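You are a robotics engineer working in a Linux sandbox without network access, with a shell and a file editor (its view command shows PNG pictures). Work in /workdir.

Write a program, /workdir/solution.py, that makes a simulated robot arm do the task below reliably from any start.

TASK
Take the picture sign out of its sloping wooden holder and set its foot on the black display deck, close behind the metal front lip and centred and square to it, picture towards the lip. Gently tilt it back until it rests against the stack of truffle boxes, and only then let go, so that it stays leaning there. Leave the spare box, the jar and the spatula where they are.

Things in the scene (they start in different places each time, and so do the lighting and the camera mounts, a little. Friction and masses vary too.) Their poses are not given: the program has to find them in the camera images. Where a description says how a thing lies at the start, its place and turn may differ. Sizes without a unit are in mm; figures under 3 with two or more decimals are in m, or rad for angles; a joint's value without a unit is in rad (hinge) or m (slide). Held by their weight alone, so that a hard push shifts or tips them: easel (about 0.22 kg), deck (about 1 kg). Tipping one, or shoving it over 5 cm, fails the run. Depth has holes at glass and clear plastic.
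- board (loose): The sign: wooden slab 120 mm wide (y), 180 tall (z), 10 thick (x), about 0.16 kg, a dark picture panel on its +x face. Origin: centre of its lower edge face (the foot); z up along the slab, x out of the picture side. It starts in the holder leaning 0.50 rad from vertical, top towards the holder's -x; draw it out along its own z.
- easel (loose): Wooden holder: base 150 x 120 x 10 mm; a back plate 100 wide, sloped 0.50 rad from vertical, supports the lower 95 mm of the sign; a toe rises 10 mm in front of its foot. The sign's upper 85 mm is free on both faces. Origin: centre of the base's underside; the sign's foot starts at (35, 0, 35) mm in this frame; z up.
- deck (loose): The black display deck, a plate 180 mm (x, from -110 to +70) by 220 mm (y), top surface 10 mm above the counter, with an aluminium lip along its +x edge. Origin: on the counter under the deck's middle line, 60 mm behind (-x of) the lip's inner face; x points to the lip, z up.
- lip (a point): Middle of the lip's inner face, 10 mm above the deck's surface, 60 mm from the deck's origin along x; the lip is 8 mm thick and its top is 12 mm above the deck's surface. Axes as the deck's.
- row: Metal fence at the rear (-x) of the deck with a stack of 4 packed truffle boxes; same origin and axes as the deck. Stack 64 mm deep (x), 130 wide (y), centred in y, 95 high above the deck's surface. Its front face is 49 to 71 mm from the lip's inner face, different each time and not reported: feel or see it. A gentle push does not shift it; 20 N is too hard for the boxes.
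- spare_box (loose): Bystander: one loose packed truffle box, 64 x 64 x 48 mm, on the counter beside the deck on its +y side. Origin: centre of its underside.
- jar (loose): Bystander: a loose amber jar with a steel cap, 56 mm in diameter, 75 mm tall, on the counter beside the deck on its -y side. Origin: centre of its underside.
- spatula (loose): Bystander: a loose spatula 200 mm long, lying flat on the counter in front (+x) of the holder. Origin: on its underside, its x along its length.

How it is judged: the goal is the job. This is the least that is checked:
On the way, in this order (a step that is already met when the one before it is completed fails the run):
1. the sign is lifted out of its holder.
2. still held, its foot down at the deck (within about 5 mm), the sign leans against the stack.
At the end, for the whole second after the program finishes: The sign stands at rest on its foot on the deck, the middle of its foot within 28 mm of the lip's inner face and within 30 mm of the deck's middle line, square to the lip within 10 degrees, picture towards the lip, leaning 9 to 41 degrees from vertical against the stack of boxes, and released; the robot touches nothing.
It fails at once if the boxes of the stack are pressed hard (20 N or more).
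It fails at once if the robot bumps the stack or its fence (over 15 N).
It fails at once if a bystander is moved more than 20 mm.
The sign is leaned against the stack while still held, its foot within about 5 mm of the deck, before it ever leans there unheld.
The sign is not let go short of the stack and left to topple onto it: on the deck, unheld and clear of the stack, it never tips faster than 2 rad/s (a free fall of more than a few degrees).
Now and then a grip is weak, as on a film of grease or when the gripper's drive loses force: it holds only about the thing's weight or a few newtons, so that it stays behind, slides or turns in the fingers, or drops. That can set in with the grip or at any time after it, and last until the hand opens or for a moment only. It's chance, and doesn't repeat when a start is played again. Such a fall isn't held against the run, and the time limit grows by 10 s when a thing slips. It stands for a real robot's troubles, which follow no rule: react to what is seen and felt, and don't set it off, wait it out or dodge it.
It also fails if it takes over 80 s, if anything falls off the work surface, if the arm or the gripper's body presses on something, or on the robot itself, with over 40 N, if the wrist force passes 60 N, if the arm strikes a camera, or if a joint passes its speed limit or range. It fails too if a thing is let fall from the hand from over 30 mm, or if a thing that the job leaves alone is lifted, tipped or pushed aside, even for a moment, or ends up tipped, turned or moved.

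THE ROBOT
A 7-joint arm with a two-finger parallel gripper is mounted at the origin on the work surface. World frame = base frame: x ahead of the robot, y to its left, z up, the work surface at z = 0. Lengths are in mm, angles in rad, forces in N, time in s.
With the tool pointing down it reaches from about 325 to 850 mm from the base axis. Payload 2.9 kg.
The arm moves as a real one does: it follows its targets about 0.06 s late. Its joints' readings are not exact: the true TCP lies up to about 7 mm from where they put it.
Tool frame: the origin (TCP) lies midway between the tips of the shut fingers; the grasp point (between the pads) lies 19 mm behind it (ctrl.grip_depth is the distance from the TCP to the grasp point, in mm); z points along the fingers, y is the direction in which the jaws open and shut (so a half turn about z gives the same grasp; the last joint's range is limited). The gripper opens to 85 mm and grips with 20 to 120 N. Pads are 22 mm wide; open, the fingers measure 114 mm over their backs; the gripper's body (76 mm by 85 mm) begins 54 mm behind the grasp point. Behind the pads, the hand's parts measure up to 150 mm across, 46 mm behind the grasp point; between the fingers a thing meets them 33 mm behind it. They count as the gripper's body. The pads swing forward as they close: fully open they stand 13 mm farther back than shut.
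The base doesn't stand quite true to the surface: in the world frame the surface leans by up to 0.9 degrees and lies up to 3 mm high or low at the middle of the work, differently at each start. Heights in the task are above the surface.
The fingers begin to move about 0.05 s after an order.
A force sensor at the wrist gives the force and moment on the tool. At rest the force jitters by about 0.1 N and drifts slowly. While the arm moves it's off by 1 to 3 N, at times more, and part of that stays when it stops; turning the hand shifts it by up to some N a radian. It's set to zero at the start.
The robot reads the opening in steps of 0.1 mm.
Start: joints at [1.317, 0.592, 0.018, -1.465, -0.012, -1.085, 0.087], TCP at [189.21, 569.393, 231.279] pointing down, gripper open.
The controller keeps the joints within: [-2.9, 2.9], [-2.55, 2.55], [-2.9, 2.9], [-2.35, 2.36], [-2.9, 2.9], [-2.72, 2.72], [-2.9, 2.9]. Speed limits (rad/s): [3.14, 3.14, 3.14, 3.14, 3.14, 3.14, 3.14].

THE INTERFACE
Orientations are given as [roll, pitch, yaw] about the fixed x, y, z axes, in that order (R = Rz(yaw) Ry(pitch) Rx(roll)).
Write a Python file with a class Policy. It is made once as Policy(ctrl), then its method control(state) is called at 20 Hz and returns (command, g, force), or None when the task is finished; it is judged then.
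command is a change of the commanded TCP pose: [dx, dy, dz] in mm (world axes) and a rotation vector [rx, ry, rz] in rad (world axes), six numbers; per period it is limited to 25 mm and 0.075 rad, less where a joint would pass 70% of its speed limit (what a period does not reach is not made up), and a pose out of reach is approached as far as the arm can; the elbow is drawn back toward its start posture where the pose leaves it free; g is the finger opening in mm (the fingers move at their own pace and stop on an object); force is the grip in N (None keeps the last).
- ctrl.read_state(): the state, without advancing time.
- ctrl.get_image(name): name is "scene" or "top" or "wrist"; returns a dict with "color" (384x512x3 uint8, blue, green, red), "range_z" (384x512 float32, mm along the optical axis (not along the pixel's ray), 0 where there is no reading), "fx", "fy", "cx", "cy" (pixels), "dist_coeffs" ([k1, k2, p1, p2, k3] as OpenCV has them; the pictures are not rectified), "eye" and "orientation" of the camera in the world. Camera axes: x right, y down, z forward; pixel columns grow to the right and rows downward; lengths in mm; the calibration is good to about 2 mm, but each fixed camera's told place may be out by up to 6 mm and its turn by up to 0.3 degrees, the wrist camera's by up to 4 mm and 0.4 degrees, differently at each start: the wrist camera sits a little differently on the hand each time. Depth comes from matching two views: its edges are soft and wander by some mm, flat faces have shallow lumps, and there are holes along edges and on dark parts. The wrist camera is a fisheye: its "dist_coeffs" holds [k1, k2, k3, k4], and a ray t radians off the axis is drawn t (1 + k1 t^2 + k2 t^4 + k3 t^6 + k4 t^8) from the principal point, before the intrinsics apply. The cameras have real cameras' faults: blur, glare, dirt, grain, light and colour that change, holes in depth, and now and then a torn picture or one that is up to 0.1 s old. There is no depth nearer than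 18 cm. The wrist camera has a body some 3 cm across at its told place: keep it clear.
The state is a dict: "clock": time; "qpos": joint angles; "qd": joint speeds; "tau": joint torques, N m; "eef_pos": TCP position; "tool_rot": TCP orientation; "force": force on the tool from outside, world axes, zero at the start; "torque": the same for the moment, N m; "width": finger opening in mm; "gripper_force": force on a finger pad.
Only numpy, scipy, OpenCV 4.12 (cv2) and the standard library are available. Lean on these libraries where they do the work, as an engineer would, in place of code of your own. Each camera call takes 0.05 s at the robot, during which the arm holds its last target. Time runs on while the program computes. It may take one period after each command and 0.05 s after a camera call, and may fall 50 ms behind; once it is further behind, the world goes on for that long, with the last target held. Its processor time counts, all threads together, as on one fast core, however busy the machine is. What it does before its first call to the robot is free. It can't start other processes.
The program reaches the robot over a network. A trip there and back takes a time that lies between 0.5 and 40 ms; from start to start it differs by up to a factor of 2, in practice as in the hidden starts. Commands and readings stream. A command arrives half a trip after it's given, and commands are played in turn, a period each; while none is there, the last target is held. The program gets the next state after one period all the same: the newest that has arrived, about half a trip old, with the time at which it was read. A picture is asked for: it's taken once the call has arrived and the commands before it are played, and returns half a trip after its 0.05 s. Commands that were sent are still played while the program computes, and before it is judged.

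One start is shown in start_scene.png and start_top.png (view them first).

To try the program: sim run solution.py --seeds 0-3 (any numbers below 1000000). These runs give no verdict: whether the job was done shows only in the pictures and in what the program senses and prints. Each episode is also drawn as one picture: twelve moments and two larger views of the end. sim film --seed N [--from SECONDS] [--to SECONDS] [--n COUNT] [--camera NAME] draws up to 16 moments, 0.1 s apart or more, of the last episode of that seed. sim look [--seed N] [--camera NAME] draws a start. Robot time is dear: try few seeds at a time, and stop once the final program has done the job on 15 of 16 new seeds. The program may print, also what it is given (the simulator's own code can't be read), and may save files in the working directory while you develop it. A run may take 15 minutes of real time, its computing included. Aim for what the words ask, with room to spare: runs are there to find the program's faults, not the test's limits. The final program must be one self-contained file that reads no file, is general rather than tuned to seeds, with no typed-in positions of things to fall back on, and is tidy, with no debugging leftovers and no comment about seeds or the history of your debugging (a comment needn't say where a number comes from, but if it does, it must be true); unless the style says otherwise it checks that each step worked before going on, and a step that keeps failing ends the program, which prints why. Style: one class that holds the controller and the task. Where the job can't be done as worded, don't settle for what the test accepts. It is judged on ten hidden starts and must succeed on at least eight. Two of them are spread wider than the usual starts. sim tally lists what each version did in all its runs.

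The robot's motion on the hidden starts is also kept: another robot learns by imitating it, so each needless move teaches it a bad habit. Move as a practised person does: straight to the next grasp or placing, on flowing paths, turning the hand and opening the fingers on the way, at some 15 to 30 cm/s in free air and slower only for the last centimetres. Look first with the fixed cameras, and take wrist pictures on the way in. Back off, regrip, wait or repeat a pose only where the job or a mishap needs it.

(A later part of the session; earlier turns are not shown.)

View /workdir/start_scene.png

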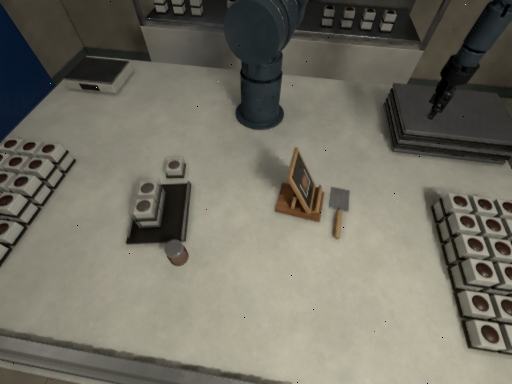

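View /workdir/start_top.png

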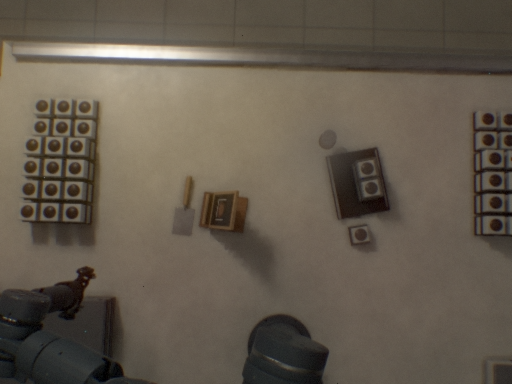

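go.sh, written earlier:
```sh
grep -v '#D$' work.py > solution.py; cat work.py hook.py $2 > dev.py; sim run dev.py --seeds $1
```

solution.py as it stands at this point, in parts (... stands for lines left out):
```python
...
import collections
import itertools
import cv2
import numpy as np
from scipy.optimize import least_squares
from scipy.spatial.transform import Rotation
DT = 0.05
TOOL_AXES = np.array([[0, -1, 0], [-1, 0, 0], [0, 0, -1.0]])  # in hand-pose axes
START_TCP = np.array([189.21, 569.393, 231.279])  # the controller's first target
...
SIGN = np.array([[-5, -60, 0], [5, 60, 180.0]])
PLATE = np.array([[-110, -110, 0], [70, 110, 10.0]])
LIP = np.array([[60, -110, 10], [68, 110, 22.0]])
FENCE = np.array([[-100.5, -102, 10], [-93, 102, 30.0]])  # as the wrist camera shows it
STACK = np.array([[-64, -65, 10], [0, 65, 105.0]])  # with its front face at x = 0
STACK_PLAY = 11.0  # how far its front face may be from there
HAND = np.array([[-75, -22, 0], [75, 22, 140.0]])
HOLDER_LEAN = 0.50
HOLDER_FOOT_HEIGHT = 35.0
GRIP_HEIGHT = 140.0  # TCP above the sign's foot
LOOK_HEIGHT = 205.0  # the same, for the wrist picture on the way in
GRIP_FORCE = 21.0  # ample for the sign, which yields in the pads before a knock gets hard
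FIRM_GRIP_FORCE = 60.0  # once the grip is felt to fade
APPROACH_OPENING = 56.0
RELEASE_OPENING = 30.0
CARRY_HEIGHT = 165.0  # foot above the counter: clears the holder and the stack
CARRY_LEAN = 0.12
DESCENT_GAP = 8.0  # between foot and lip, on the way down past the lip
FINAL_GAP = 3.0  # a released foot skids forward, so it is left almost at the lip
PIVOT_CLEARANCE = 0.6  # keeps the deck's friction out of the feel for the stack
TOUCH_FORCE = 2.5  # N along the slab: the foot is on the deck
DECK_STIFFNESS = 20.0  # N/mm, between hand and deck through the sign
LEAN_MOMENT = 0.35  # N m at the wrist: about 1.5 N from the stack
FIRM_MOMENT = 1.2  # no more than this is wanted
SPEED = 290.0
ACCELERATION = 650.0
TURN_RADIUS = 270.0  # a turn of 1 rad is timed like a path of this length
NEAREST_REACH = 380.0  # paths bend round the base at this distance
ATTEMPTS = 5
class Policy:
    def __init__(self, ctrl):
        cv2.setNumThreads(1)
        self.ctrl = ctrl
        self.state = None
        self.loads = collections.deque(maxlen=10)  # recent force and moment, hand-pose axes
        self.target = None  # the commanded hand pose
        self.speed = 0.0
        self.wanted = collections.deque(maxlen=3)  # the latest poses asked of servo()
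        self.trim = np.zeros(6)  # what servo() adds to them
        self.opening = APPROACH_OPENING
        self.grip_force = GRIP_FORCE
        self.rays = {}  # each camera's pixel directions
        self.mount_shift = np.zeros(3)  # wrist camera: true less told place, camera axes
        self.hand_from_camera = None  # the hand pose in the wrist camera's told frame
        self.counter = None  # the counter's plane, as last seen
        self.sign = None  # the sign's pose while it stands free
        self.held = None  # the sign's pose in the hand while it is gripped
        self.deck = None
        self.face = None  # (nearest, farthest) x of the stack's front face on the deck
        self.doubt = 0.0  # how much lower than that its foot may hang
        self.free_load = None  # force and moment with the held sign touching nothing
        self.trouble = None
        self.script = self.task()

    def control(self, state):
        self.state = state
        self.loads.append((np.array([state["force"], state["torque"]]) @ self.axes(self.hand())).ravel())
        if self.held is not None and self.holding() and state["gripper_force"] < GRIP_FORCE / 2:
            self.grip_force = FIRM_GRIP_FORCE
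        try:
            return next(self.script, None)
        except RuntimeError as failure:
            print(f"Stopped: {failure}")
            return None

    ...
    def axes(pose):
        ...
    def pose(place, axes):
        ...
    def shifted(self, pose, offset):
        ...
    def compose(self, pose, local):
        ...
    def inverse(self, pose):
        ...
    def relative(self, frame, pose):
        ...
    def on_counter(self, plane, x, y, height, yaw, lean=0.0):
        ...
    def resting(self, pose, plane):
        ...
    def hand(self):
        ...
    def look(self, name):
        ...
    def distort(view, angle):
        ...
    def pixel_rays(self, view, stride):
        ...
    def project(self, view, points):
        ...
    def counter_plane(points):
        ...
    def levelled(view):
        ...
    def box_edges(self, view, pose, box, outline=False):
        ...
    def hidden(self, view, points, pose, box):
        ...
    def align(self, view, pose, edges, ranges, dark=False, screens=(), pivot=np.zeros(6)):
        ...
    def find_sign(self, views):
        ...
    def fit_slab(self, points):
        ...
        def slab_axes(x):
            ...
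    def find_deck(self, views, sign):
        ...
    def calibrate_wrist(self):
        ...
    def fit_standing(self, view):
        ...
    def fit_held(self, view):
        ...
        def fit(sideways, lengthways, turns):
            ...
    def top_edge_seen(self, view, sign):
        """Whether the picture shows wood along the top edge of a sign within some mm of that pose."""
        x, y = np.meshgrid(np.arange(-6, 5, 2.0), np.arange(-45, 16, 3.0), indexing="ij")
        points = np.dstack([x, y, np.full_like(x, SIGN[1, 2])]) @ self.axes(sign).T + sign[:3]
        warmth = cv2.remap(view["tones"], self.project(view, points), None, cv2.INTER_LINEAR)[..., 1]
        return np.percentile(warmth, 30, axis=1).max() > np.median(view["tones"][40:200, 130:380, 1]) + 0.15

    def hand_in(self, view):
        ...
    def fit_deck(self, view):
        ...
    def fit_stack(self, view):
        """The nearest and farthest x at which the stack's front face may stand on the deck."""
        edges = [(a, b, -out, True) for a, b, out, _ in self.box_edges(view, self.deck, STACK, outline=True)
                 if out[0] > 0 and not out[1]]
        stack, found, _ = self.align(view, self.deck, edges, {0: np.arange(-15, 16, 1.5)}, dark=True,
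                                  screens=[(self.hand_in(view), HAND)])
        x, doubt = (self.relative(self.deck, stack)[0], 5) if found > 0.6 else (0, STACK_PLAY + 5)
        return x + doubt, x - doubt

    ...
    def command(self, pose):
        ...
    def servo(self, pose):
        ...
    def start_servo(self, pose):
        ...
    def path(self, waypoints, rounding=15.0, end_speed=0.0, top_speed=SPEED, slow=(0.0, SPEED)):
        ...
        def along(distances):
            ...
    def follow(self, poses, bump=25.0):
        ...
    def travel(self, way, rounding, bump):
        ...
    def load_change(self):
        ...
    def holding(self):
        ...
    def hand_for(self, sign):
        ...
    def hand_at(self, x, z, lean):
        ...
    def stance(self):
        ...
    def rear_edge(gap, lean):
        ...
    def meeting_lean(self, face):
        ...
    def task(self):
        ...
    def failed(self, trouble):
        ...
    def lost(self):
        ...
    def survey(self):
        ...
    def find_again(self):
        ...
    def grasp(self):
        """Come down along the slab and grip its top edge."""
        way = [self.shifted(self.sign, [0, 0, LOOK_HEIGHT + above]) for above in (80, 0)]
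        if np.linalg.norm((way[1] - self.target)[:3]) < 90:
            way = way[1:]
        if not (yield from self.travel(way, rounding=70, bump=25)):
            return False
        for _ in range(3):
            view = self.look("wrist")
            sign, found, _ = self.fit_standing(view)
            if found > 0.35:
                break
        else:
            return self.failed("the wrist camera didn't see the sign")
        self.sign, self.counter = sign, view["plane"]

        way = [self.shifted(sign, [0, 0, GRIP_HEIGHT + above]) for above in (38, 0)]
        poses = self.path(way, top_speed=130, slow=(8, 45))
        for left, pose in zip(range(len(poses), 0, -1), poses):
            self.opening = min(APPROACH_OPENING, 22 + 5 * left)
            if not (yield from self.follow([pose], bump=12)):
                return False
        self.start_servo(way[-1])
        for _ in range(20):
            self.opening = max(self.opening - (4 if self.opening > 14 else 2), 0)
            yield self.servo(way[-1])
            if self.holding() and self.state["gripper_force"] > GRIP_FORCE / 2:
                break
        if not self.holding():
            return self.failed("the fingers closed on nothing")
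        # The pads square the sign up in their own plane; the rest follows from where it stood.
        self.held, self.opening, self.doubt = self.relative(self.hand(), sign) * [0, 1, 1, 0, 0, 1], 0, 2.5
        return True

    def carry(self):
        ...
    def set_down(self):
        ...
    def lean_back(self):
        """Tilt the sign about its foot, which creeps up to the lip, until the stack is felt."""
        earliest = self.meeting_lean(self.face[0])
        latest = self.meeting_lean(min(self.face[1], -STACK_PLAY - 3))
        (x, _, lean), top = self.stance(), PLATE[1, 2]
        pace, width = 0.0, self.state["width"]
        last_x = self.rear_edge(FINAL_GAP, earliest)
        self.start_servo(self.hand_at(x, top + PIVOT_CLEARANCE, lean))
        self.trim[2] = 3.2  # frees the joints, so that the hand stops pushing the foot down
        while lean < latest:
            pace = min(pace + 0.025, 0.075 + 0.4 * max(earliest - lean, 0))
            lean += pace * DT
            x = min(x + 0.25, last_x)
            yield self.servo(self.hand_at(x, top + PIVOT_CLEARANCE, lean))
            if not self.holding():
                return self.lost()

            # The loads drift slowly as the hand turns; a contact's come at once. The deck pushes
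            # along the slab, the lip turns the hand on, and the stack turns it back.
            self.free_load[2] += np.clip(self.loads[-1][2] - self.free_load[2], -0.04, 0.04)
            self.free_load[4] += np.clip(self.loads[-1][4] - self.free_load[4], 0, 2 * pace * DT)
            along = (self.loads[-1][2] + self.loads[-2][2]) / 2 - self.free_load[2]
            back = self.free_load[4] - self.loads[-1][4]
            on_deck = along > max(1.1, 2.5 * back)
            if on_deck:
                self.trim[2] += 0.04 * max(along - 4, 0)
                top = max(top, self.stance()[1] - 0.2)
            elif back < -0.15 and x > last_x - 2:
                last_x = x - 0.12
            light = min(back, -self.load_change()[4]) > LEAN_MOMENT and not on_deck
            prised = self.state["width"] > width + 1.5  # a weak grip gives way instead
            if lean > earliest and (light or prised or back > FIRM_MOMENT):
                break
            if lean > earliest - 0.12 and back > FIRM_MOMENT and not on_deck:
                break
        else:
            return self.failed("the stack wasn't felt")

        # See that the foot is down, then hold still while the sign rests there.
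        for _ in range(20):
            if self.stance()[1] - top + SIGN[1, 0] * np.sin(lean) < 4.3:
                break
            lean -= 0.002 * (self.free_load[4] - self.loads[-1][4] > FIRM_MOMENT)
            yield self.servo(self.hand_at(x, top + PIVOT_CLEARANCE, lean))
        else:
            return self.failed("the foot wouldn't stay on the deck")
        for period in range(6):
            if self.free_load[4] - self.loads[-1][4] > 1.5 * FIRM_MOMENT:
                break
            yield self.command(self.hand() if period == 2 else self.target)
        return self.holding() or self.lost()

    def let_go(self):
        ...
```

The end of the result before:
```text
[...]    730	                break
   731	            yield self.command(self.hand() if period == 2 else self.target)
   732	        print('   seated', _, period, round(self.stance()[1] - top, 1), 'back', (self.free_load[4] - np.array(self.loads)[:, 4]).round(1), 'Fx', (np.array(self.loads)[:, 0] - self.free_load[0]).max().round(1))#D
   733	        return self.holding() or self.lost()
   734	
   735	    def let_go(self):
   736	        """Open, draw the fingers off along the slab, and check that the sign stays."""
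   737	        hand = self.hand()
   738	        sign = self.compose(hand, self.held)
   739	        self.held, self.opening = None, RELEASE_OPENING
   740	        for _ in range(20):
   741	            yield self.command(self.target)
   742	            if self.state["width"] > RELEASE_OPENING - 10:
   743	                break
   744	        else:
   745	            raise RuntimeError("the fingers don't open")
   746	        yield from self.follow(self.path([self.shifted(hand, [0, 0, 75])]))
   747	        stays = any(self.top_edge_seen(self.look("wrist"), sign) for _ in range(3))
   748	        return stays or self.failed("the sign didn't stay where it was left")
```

```bash
cd /workdir && python3 - <<'E'
s=open('work.py').read()
def rep(a,b):
    global s
    assert s.count(a)==1,a
    s=s.replace(a,b)
rep('''        self.held = None  # the sign's pose in the hand while it is gripped
        self.deck = None
''','''        self.held = None  # the sign's pose in the hand while it is gripped
        self.doubt = 0.0  # how much lower than that its foot may hang
        self.deck = None
''')
rep('''on the deck
        self.doubt = 0.0  # how much lower than that its foot may hang
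''','''on the deck
''')
rep('''        self.loads.append((np.array([state["force"], state["torque"]]) @ self.axes(self.hand())).ravel())
''','''        load = np.array([state["force"], state["torque"]]) @ self.axes(self.hand())
        self.loads.append(load.ravel())
''')
rep('''        return np.percentile(warmth, 30, axis=1).max() > np.median(view["tones"][40:200, 130:380, 1]) + 0.15
''','''        background = np.median(view["tones"][40:200, 130:380, 1])
        return np.percentile(warmth, 30, axis=1).max() > background + 0.15
''')
rep('''        edges = [(a, b, -out, True) for a, b, out, _ in self.box_edges(view, self.deck, STACK, outline=True)
                 if out[0] > 0 and not out[1]]
''','''        outline = self.box_edges(view, self.deck, STACK, outline=True)
        edges = [(a, b, -out, True) for a, b, out, _ in outline if out[0] > 0 and not out[1]]
''')
rep('''        self.held, self.opening, self.doubt = self.relative(self.hand(), sign) * [0, 1, 1, 0, 0, 1], 0, 2.5
''','''        self.held = self.relative(self.hand(), sign) * [0, 1, 1, 0, 0, 1]
        self.opening, self.doubt = 0, 2.5
''')
rep('''            yield self.command(self.hand() if period == 2 else self.target)
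''','''            # Part way through, the target gives in to where the hand is, which eases the press.
            yield self.command(self.hand() if period == 2 else self.target)
''')
rep('''        self.trouble = None
''','''        self.trouble = None  # what last went wrong
''')
open('work.py','w').write(s)
E
grep -v '#D$' work.py > solution.py; python3 -m pyflakes solution.py 2>&1 | head; awk '{ if (length>105) print FILENAME": "FNR": "length }' solution.py; grep -n "print\|open(" solution.py; md5sum solution.py; sim run solution.py --seeds 100-107
```

```text
solution.py: 592: 106
89:            print(f"Stopped: {failure}")
560:                print("Done: the sign leans against the stack.")
566:        print(f"At {self.state['clock']:.1f} s {trouble}.")
315522ecd3c041606d3215f579fa1509  solution.py
seed 100: stopped at 10.47 s: the force at the wrist passed 60 N (10.47 s)
  peaks (forces smoothed over 0.04 s; joint_speed as a share of its limit): {'wrist_N': 60.58, 'joint_speed': 0.74}
  printed:
    At 10.5 s the hand bumped into something.
seed 101: ran (18.17 s)
  peaks (forces smoothed over 0.04 s; joint_speed as a share of its limit): {'wrist_N': 16.66, 'joint_speed': 0.23}
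  printed:
    At 7.3 s the hand bumped into something.
    At 9.7 s the hand bumped into something.
    At 12.1 s the hand bumped into something.
    At 14.5 s the hand bumped into something.
    At 16.9 s the hand bumped into something.
    Stopped: 5 attempts failed; in the last, the hand bumped into something
seed 102: ran (16.31 s)
  peaks (forces smoothed over 0.04 s; joint_speed as a share of its limit): {'wrist_N': 8.16, 'joint_speed': 0.31}
  printed:
    Done: the sign leans against the stack.
seed 103: ran (1.67 s)
  peaks (forces smoothed over 0.04 s; joint_speed as a share of its limit): {'wrist_N': 0.14, 'joint_speed': 0.0}
  printed:
    Stopped: the sign in its holder or the deck can't be found
seed 104: ran (15.16 s)
  peaks (forces smoothed over 0.04 s; joint_speed as a share of its limit): {'wrist_N': 6.3, 'joint_speed': 0.35}
  printed:
    Done: the sign leans against the stack.
seed 105: ran (15.91 s)
  peaks (forces smoothed over 0.04 s; joint_speed as a share of its limit): {'wrist_N': 4.33, 'joint_speed': 0.36}
  printed:
    Done: the sign leans against the stack.
seed 106: ran (13.16 s)
  peaks (forces smoothed over 0.04 s; joint_speed as a share of its limit): {'wrist_N': 5.81, 'joint_speed': 0.22}
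  printed:
    Done: the sign leans against the stack.
seed 107: stopped at 11.12 s: the force at the wrist passed 60 N (11.12 s)
  peaks (forces smoothed over 0.04 s; joint_speed as a share of its limit): {'wrist_N': 61.34, 'joint_speed': 0.74}
  printed:
    At 11.1 s the hand bumped into something.
seed 100 drawn, picture: /workdir/pics/film_53_100.png
seed 101 drawn, picture: /workdir/pics/film_53_101.png
seed 102 drawn, picture: /workdir/pics/film_53_102.png
seed 104 drawn, picture: /workdir/pics/film_53_104.png
seed 105 drawn, picture: /workdir/pics/film_53_105.png
seed 106 drawn, picture: /workdir/pics/film_53_106.png
seed 107 drawn, picture: /workdir/pics/film_53_107.png
8 run
```

View /workdir/pics/film_53_100.png

View /workdir/pics/film_53_101.png

View /workdir/pics/film_53_107.png

```bash
cd /workdir && cat hook.py tr.py show.py; ls; ls data | wc -l; sim look --seed 103 --camera scene; sim look --seed 103 --camera top
```

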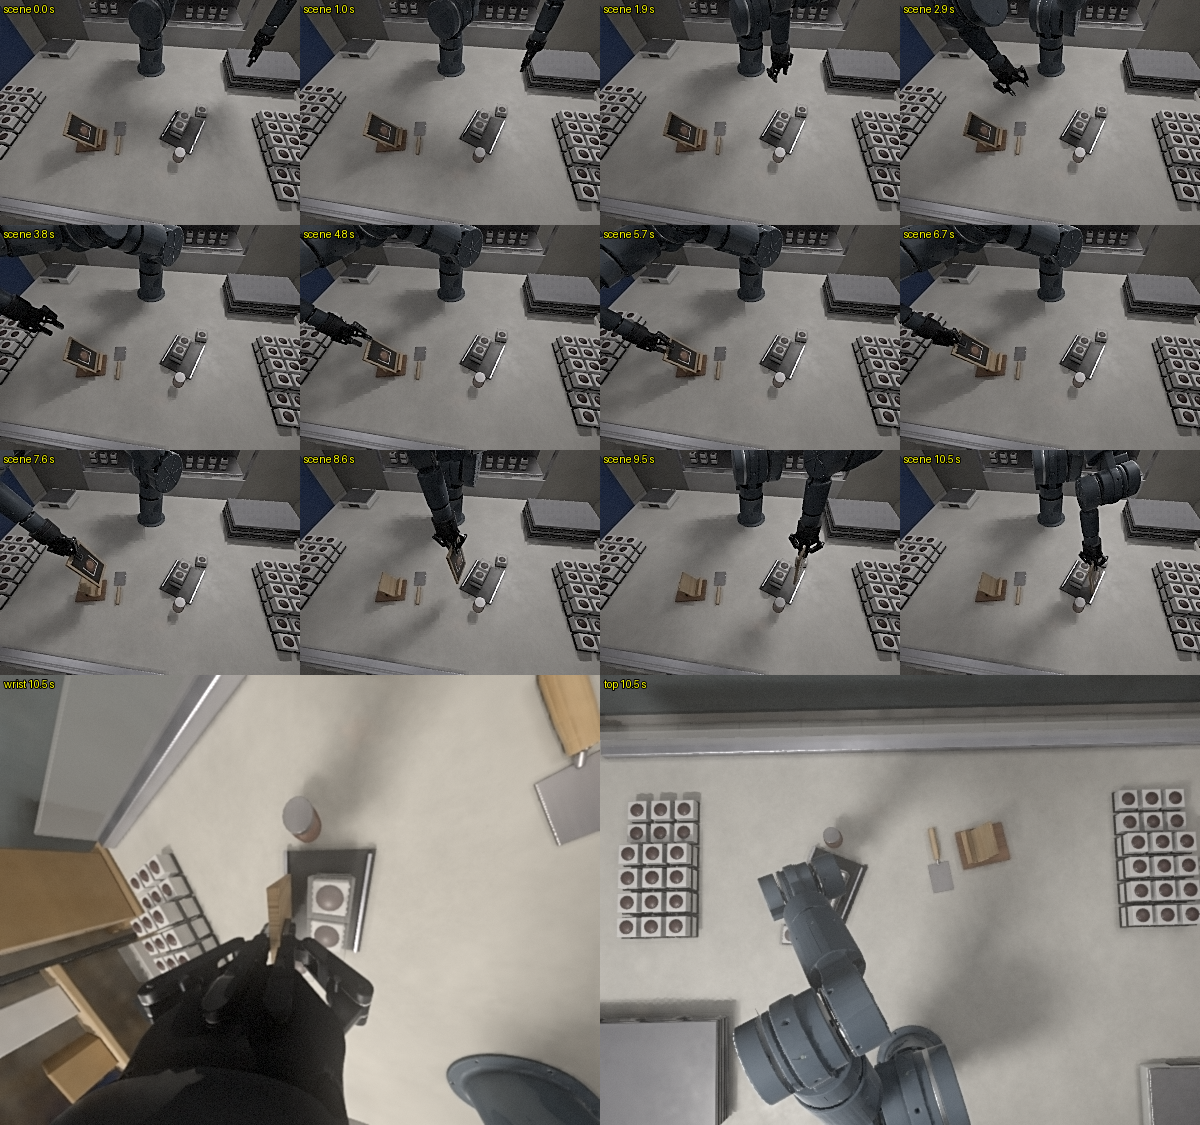

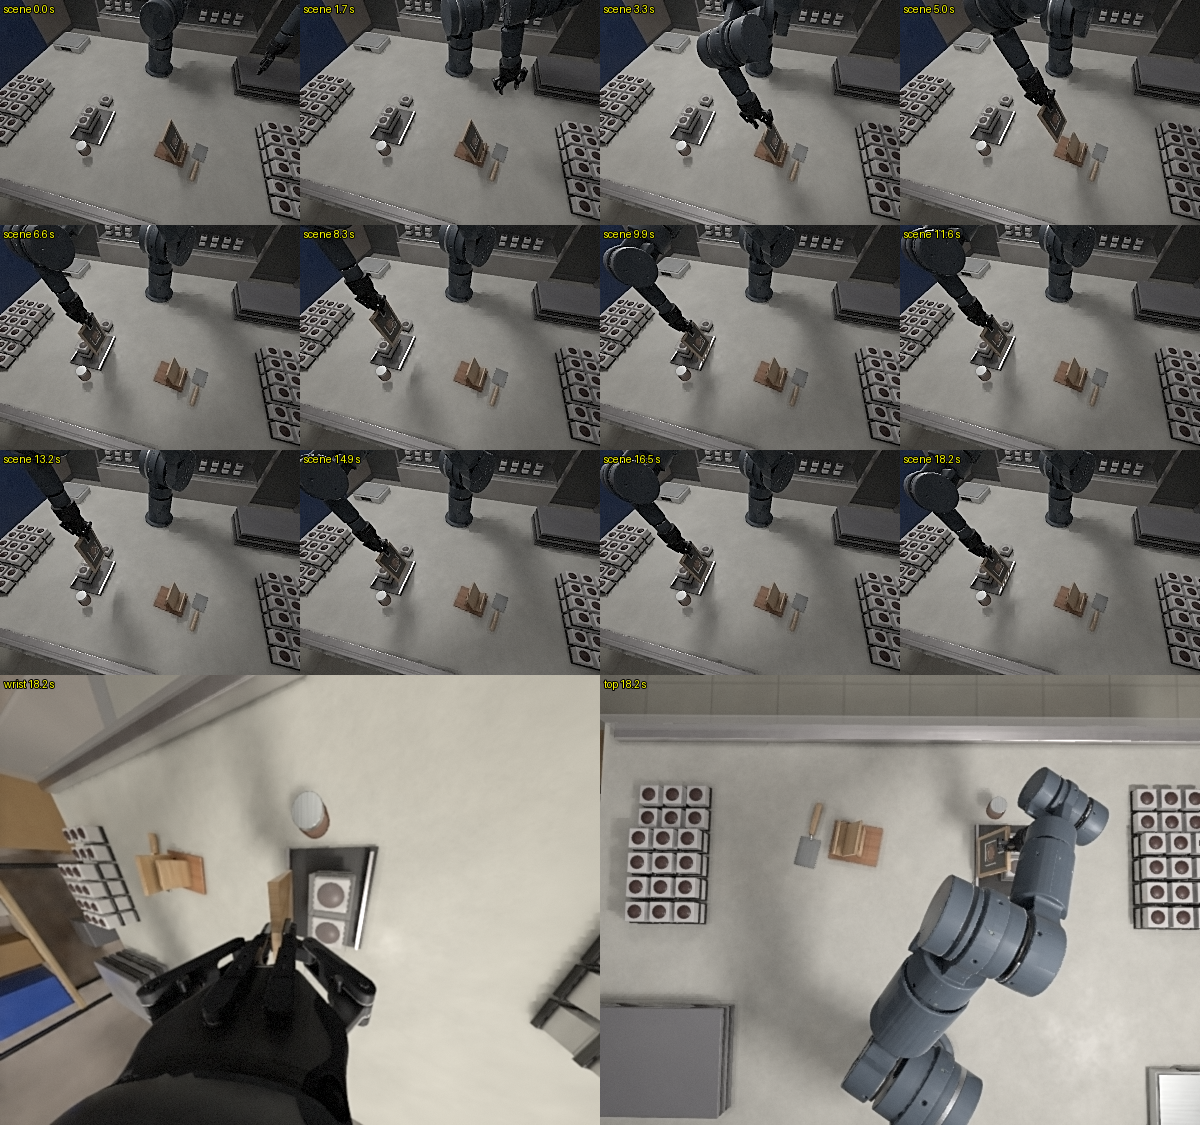

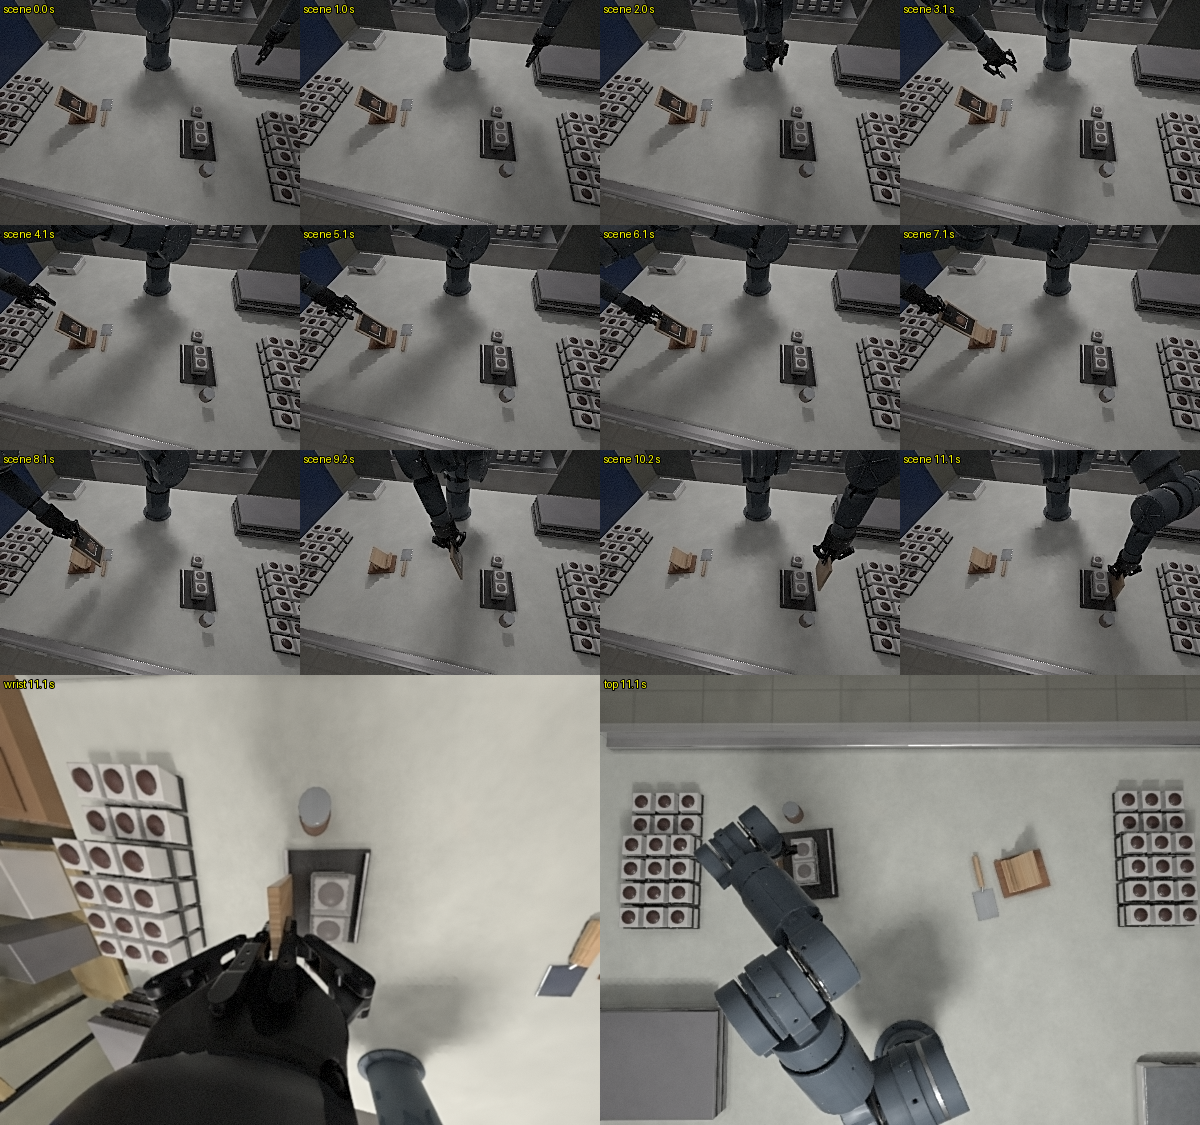

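```text

import pickle as _pk, time as _t
_P=Policy
np.set_printoptions(suppress=True,linewidth=200)
class Policy(_P):
    def __init__(s,ctrl):
        s._log=[];s._pics=[];s._fits=[]
        class C:
            def get_image(_,n):
                im=ctrl.get_image(n); s._pics.append((len(s._log),n,im)); return im
            def __getattr__(_,k): return getattr(ctrl,k)
        _P.__init__(s,C())
    def align(s,view,pose,edges,ranges,**k):
        r=_P.align(s,view,pose,edges,ranges,**k)
        s._fits.append((len(s._pics)-1,pose,edges,r,view['eye'])); return r
    def control(s,st):
        try: r=_P.control(s,st)
        except Exception:
            import traceback; print(traceback.format_exc()); r=None
        g=s.script; names=[]
        while g is not None and hasattr(g,'gi_code'): names.append(g.gi_code.co_name); g=g.gi_yieldfrom
        s._log.append((dict(st),s.target,'/'.join(names[1:]),s.opening,s.loads[-1],s.hand()))
        if r is None:
            f='data/r_%d.pkl'%(_t.time()*1000%1e8); print(f); _pk.dump((s._log,s._pics,s._fits),open(f,'wb'))
        return r
from off import *
import sys
np.set_printoptions(precision=2)
log,pics,fits=pickle.load(open(f'data/r_{sys.argv[1]}.pkl','rb'))
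for i,(st,q,tag,g,L,h) in enumerate(log):
    if any(t==tag for t in sys.argv[2:]) or sys.argv[2]=='all': print(i,'%.2f'%st['clock'],tag[:12],'z %.1f l %.3f'%(h[2],-h[4]),(h-q)[:3],'%.3f'%(q[4]-h[4]),L,'%.1f %.0f'%(st['width'],st['gripper_force']))
from off import *
import sys
p=mk();out=[]
for f in sys.argv[1:]:
    log,pics,fits=pickle.load(open(f'data/r_{f}.pkl','rb'))
    for k,(i,n,im) in enumerate(pics):
        if n!='wrist' or i==0: continue
        v=look(p,n,im); crop=(40,300,140,380);K=2
        c=(255*(v['color']/255.)**.7).astype('u1')[crop[0]:crop[1],crop[2]:crop[3]]; c=cv2.resize(c,None,fx=K,fy=K,interpolation=cv2.INTER_CUBIC)
        for kk,pose,edges,(r,fo,*_),eye in fits:
            if kk!=k: continue
            v['eye']=eye
            for a,b,*_ in edges:
                uv=(p.project(v,np.linspace(a,b,30)@p.axes(r).T+r[:3])-[crop[2],crop[0]]+.5)*K-.5
                for u in uv.round().astype(int):
                    if 0<=u[0]<c.shape[1] and 0<=u[1]<c.shape[0]: c[u[1],u[0]]=(0,255,0)
        cv2.putText(c,f'{f} {log[i][0]["clock"]:.1f}',(5,20),0,.6,(0,0,255),2);out.append(c)
sheet(out,4 if len(out)%3 else 3)
cap.py
data
dev.py
ex.py
fault.py
go.sh
hook.py
lib.py
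m.py
off.py
per.py
pics
show.py
solution.py
start_scene.png
start_top.png
tr.py
v.py
v10.py
v11.py
v2.py
v3.py
v4.py
v5.py
v6.py
v7.py
v8.py
v9.py
work.py
45
picture: /workdir/pics/look_3.png
picture: /workdir/pics/look_4.png
```

```bash
cd /workdir && python3 - <<'E'
s=open('hook.py').read()
s=s.replace("        if r is None:\n","        if r is None or (s.trouble and not hasattr(s,'_d')) or np.linalg.norm(st['force'])>30:\n            s._d=1\n").replace("f='data/r_%d.pkl'%(_t.time()*1000%1e8); print(f)","f=s._f").replace("s._log=[];","s._f='data/r_%d.pkl'%(_t.time()*1000%1e8); print(s._f); s._log=[];")
open('hook.py','w').write(s)
E
bash go.sh 100,101,103,107; cat off.py
```

View /workdir/pics/look_3.png

View /workdir/pics/look_4.png

```text
seed 100: stopped at 10.47 s: the force at the wrist passed 60 N (10.47 s)
  peaks (forces smoothed over 0.04 s; joint_speed as a share of its limit): {'wrist_N': 60.58, 'joint_speed': 0.74}
  printed:
    data/r_15402353.pkl
       behind [25.75 12.06 -9.34  0.04  0.02  0.03]
       sign [ 650.591 -196.83    33.019    1.776   -0.493    0.005] [ 2.666  0.606 -1.366 -0.02   0.007 -0.006] 0.6448598130841121
       grip [  -1.672    2.41  -139.25    -0.003    0.001    0.002] [ 0.2 -0.1 -1.5 -0.2  0.   0. ]
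       behind [ 7.63  1.49 -0.6   0.   -0.01 -0.01]
       held change [ 0.     3.868 -2.555  0.     0.     0.015] 0.6779661016949152 0.34779543 0.6779661016949152 0.3477864
       deck [536.603 271.182  -0.313   1.187   0.002  -0.001] [ 3.761 17.784  0.341  0.019 -0.003 -0.008] 0.9247311827956989 5.037729104535368
    At 10.5 s the hand bumped into something.
seed 101: ran (16.72 s)
  peaks (forces smoothed over 0.04 s; joint_speed as a share of its limit): {'wrist_N': 26.24, 'joint_speed': 0.24}
  printed:
    data/r_15402682.pkl
       behind [-3.03 -4.82 11.55 -0.01  0.   -0.01]
       sign [650.106 236.253  35.702   1.426  -0.494  -0.027] [-0.243  0.322 -0.396  0.004  0.001 -0.009] 0.5384615384615384
       grip [   0.593   -0.948 -137.869    0.003    0.001   -0.003] [ 4.5 -0.1  4.2  0.1 -1.5  0.1]
       behind [ 1.3  -0.66  6.6   0.   -0.    0.  ]
       held change [ 0.     0.582 -1.501 -0.     0.     0.004] 0.6885245901639344 0.29389897 0.6721311475409836 0.293616
       deck [ 600.43  -224.721    3.489    1.575    0.011   -0.02 ] [-0.462 10.299 -0.483  0.049  0.004 -0.005] 0.8571428571428571 -0.5899642368360389
    At 7.4 s the hand bumped into something.
    At 7.7 s the hand bumped into something.
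    At 7.8 s the hand bumped into something.
    At 7.9 s the hand bumped into something.
       behind [ 1.49 -1.33 15.34 -0.    0.   -0.01]
       held change [-0.     0.793 -1.126 -0.     0.     0.007] 0.6721311475409836 0.2930045 0.6885245901639344 0.2921227
       deck [ 599.453 -238.803    3.833    1.593    0.012   -0.019] [ -0.977 -14.081   0.344   0.019   0.001   0.   ] 0.8932038834951457 0.20514322957066
       touch -0.62 [42.66  9.83  0.24] [ 0.5  0.9  3.5  0.1 -0.   0. ] [ -1.6 -11.6]
       stack 0.084 0.0 [52.845  0.007 22.208 -0.    -0.565  0.   ] 0.7982114667690325
       seated 0 5 0.6 back [0.  0.  0.2 0.4 0.7 1.1 0.9 0.5 0.7 0.7] Fx 4.8
       warmth [0.72 0.53 0.45 0.45 0.46 0.33] 0.20964286
    Done: the sign leans against the stack.
seed 103: ran (1.67 s)
  peaks (forces smoothed over 0.04 s; joint_speed as a share of its limit): {'wrist_N': 0.14, 'joint_speed': 0.0}
  printed:
    data/r_15402358.pkl
    Stopped: the sign in its holder or the deck can't be found
seed 107: stopped at 11.12 s: the force at the wrist passed 60 N (11.12 s)
  peaks (forces smoothed over 0.04 s; joint_speed as a share of its limit): {'wrist_N': 61.34, 'joint_speed': 0.74}
  printed:
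    data/r_15402391.pkl
       behind [ 33.16   6.59 -12.18   0.04   0.02   0.04]
       sign [ 553.635 -316.39    35.822    1.839   -0.494   -0.003] [-1.617  4.465  2.215  0.012 -0.001 -0.009] 0.6422018348623854
       grip [  -1.19     3.034 -138.693   -0.004    0.002    0.001] [ 0.  -2.4 -1.7 -0.2  0.   0. ]
       behind [  6.08  -1.26 -12.26   0.    -0.    -0.  ]
       held change [ 0.     0.54  -3.748  0.     0.    -0.004] 0.6551724137931034 0.332146 0.6724137931034483 0.3319374
       deck [585.942 344.073  -1.726   1.674  -0.     -0.008] [-3.121 14.096  4.959  0.056 -0.008 -0.012] 0.9302325581395349 0.6964931742069842
    At 11.1 s the hand bumped into something.
seed 100 drawn, picture: /workdir/pics/film_57_100.png
seed 101 drawn, picture: /workdir/pics/film_57_101.png
seed 107 drawn, picture: /workdir/pics/film_57_107.png
4 run
from lib import *
import solution as S,time
np.set_printoptions(precision=3,suppress=True,linewidth=200)
class C:
    grip_depth=18.7
    def get_image(s,n): return s.im
def mk(): 
    c=C();return S.Policy(c)
def look(p,n,im): p.ctrl.im=im; return p.look(n)
def draw(p,v,items,crop=(10,290,130,410),k=2):
    c=(255*(v['color']/255.)**.7).astype('u1')[crop[0]:crop[1],crop[2]:crop[3]]; c=cv2.resize(c,None,fx=k,fy=k,interpolation=cv2.INTER_CUBIC)
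    for pose,box,col in items:
        for a,b,o,_ in p.box_edges(v,pose,box):
            uv=(p.project(v,np.linspace(a,b,25)@p.axes(pose).T+pose[:3])-[crop[2],crop[0]]+.5)*k-.5
            for u in uv.round().astype(int):
                if 0<=u[0]<c.shape[1] and 0<=u[1]<c.shape[0]: c[u[1],u[0]]=col
    return c
def sheet(out,n,f='pics/d.png'):
    out=out+[out[0]*0]*(-len(out)%n); cv2.imwrite(f,np.vstack([np.hstack(out[i:i+n]) for i in range(0,len(out),n)]))
def start(p,ims,st):
    p.state=st;t=time.process_time()
    vs=[look(p,n,ims[n]) for n in('scene','top')]; pl=(vs[0]['plane']+vs[1]['plane'])/2
    sg=p.find_sign(vs,pl); dk=p.find_deck(vs,pl,sg)
    w=look(p,'wrist',ims['wrist']); p.hand_from_camera=p.compose(p.inverse(p.pose(w['eye'],w['axes'])),p.hand()); p.calibrate_wrist(w)
    print(sg,dk,p.mount_shift,round(time.process_time()-t,3)); return sg,dk
if __name__=='__main__':
  D=load(); out=[]
  for d in D:
    p=mk();start(p,d,d['state']); w=look(p,'wrist',d['wrist']);h=42.7
    out.append(draw(p,w,[(p.hand(),np.sort([[s*h,-11,13],[s*(h+7),11,48]],0),(0,255,0)) for s in(-1,1)],(200,300,110,340),4))
  sheet(out,2,'pics/d2.png'); out=[]
  log,pics,info=pickle.load(open(sorted(glob.glob('data/ex_*.pkl'))[2],'rb'))
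  p=mk();sg,dk=start(p,D[0],D[0]['state'])
  for tag,n,im,st,q in pics:
    if n!='wrist':continue
    t=time.process_time();v=look(p,n,im);t1=time.process_time()
    if tag in('app0.84','pre','open'):
        s0=p.on_counter(v['plane'],*sg[:2],35,sg[3],.5)
        s,f=p.fit_in_holder(v,sg); print(tag,s,f,t1-t,time.process_time()-t1)
        out.append(draw(p,v,[(s,S.SIGN,(0,255,0))]))
    elif tag[:3] in('shu','out','car','abo','dow','lea'):
        h=p.hand_in(v)
        s,f=p.fit_sign(v,p.shifted(h,[0,0,-140]),{1:np.arange(-8,9,4.),2:np.arange(-32,13,4.),5:np.arange(-10,11)*.03}); print(tag,p.compose(p.inverse(h),s),f,time.process_time()-t1)
        it=[(s,S.SIGN,(0,255,0))]
        if tag[:3] in('car','abo','dow'):
            t1=time.process_time();d,f=p.fit_deck(v,dk,s);g=p.fit_stack(v,d);print('     deck',d,f,g,time.process_time()-t1)
            it+=[(d,S.PLATE,(0,0,255)),(d,S.LIP,(0,255,255)),(p.shifted(d,[g or 0,0,0]),S.STACK,(255,255,0))]
        out.append(draw(p,v,it))
  sheet(out,3)
```

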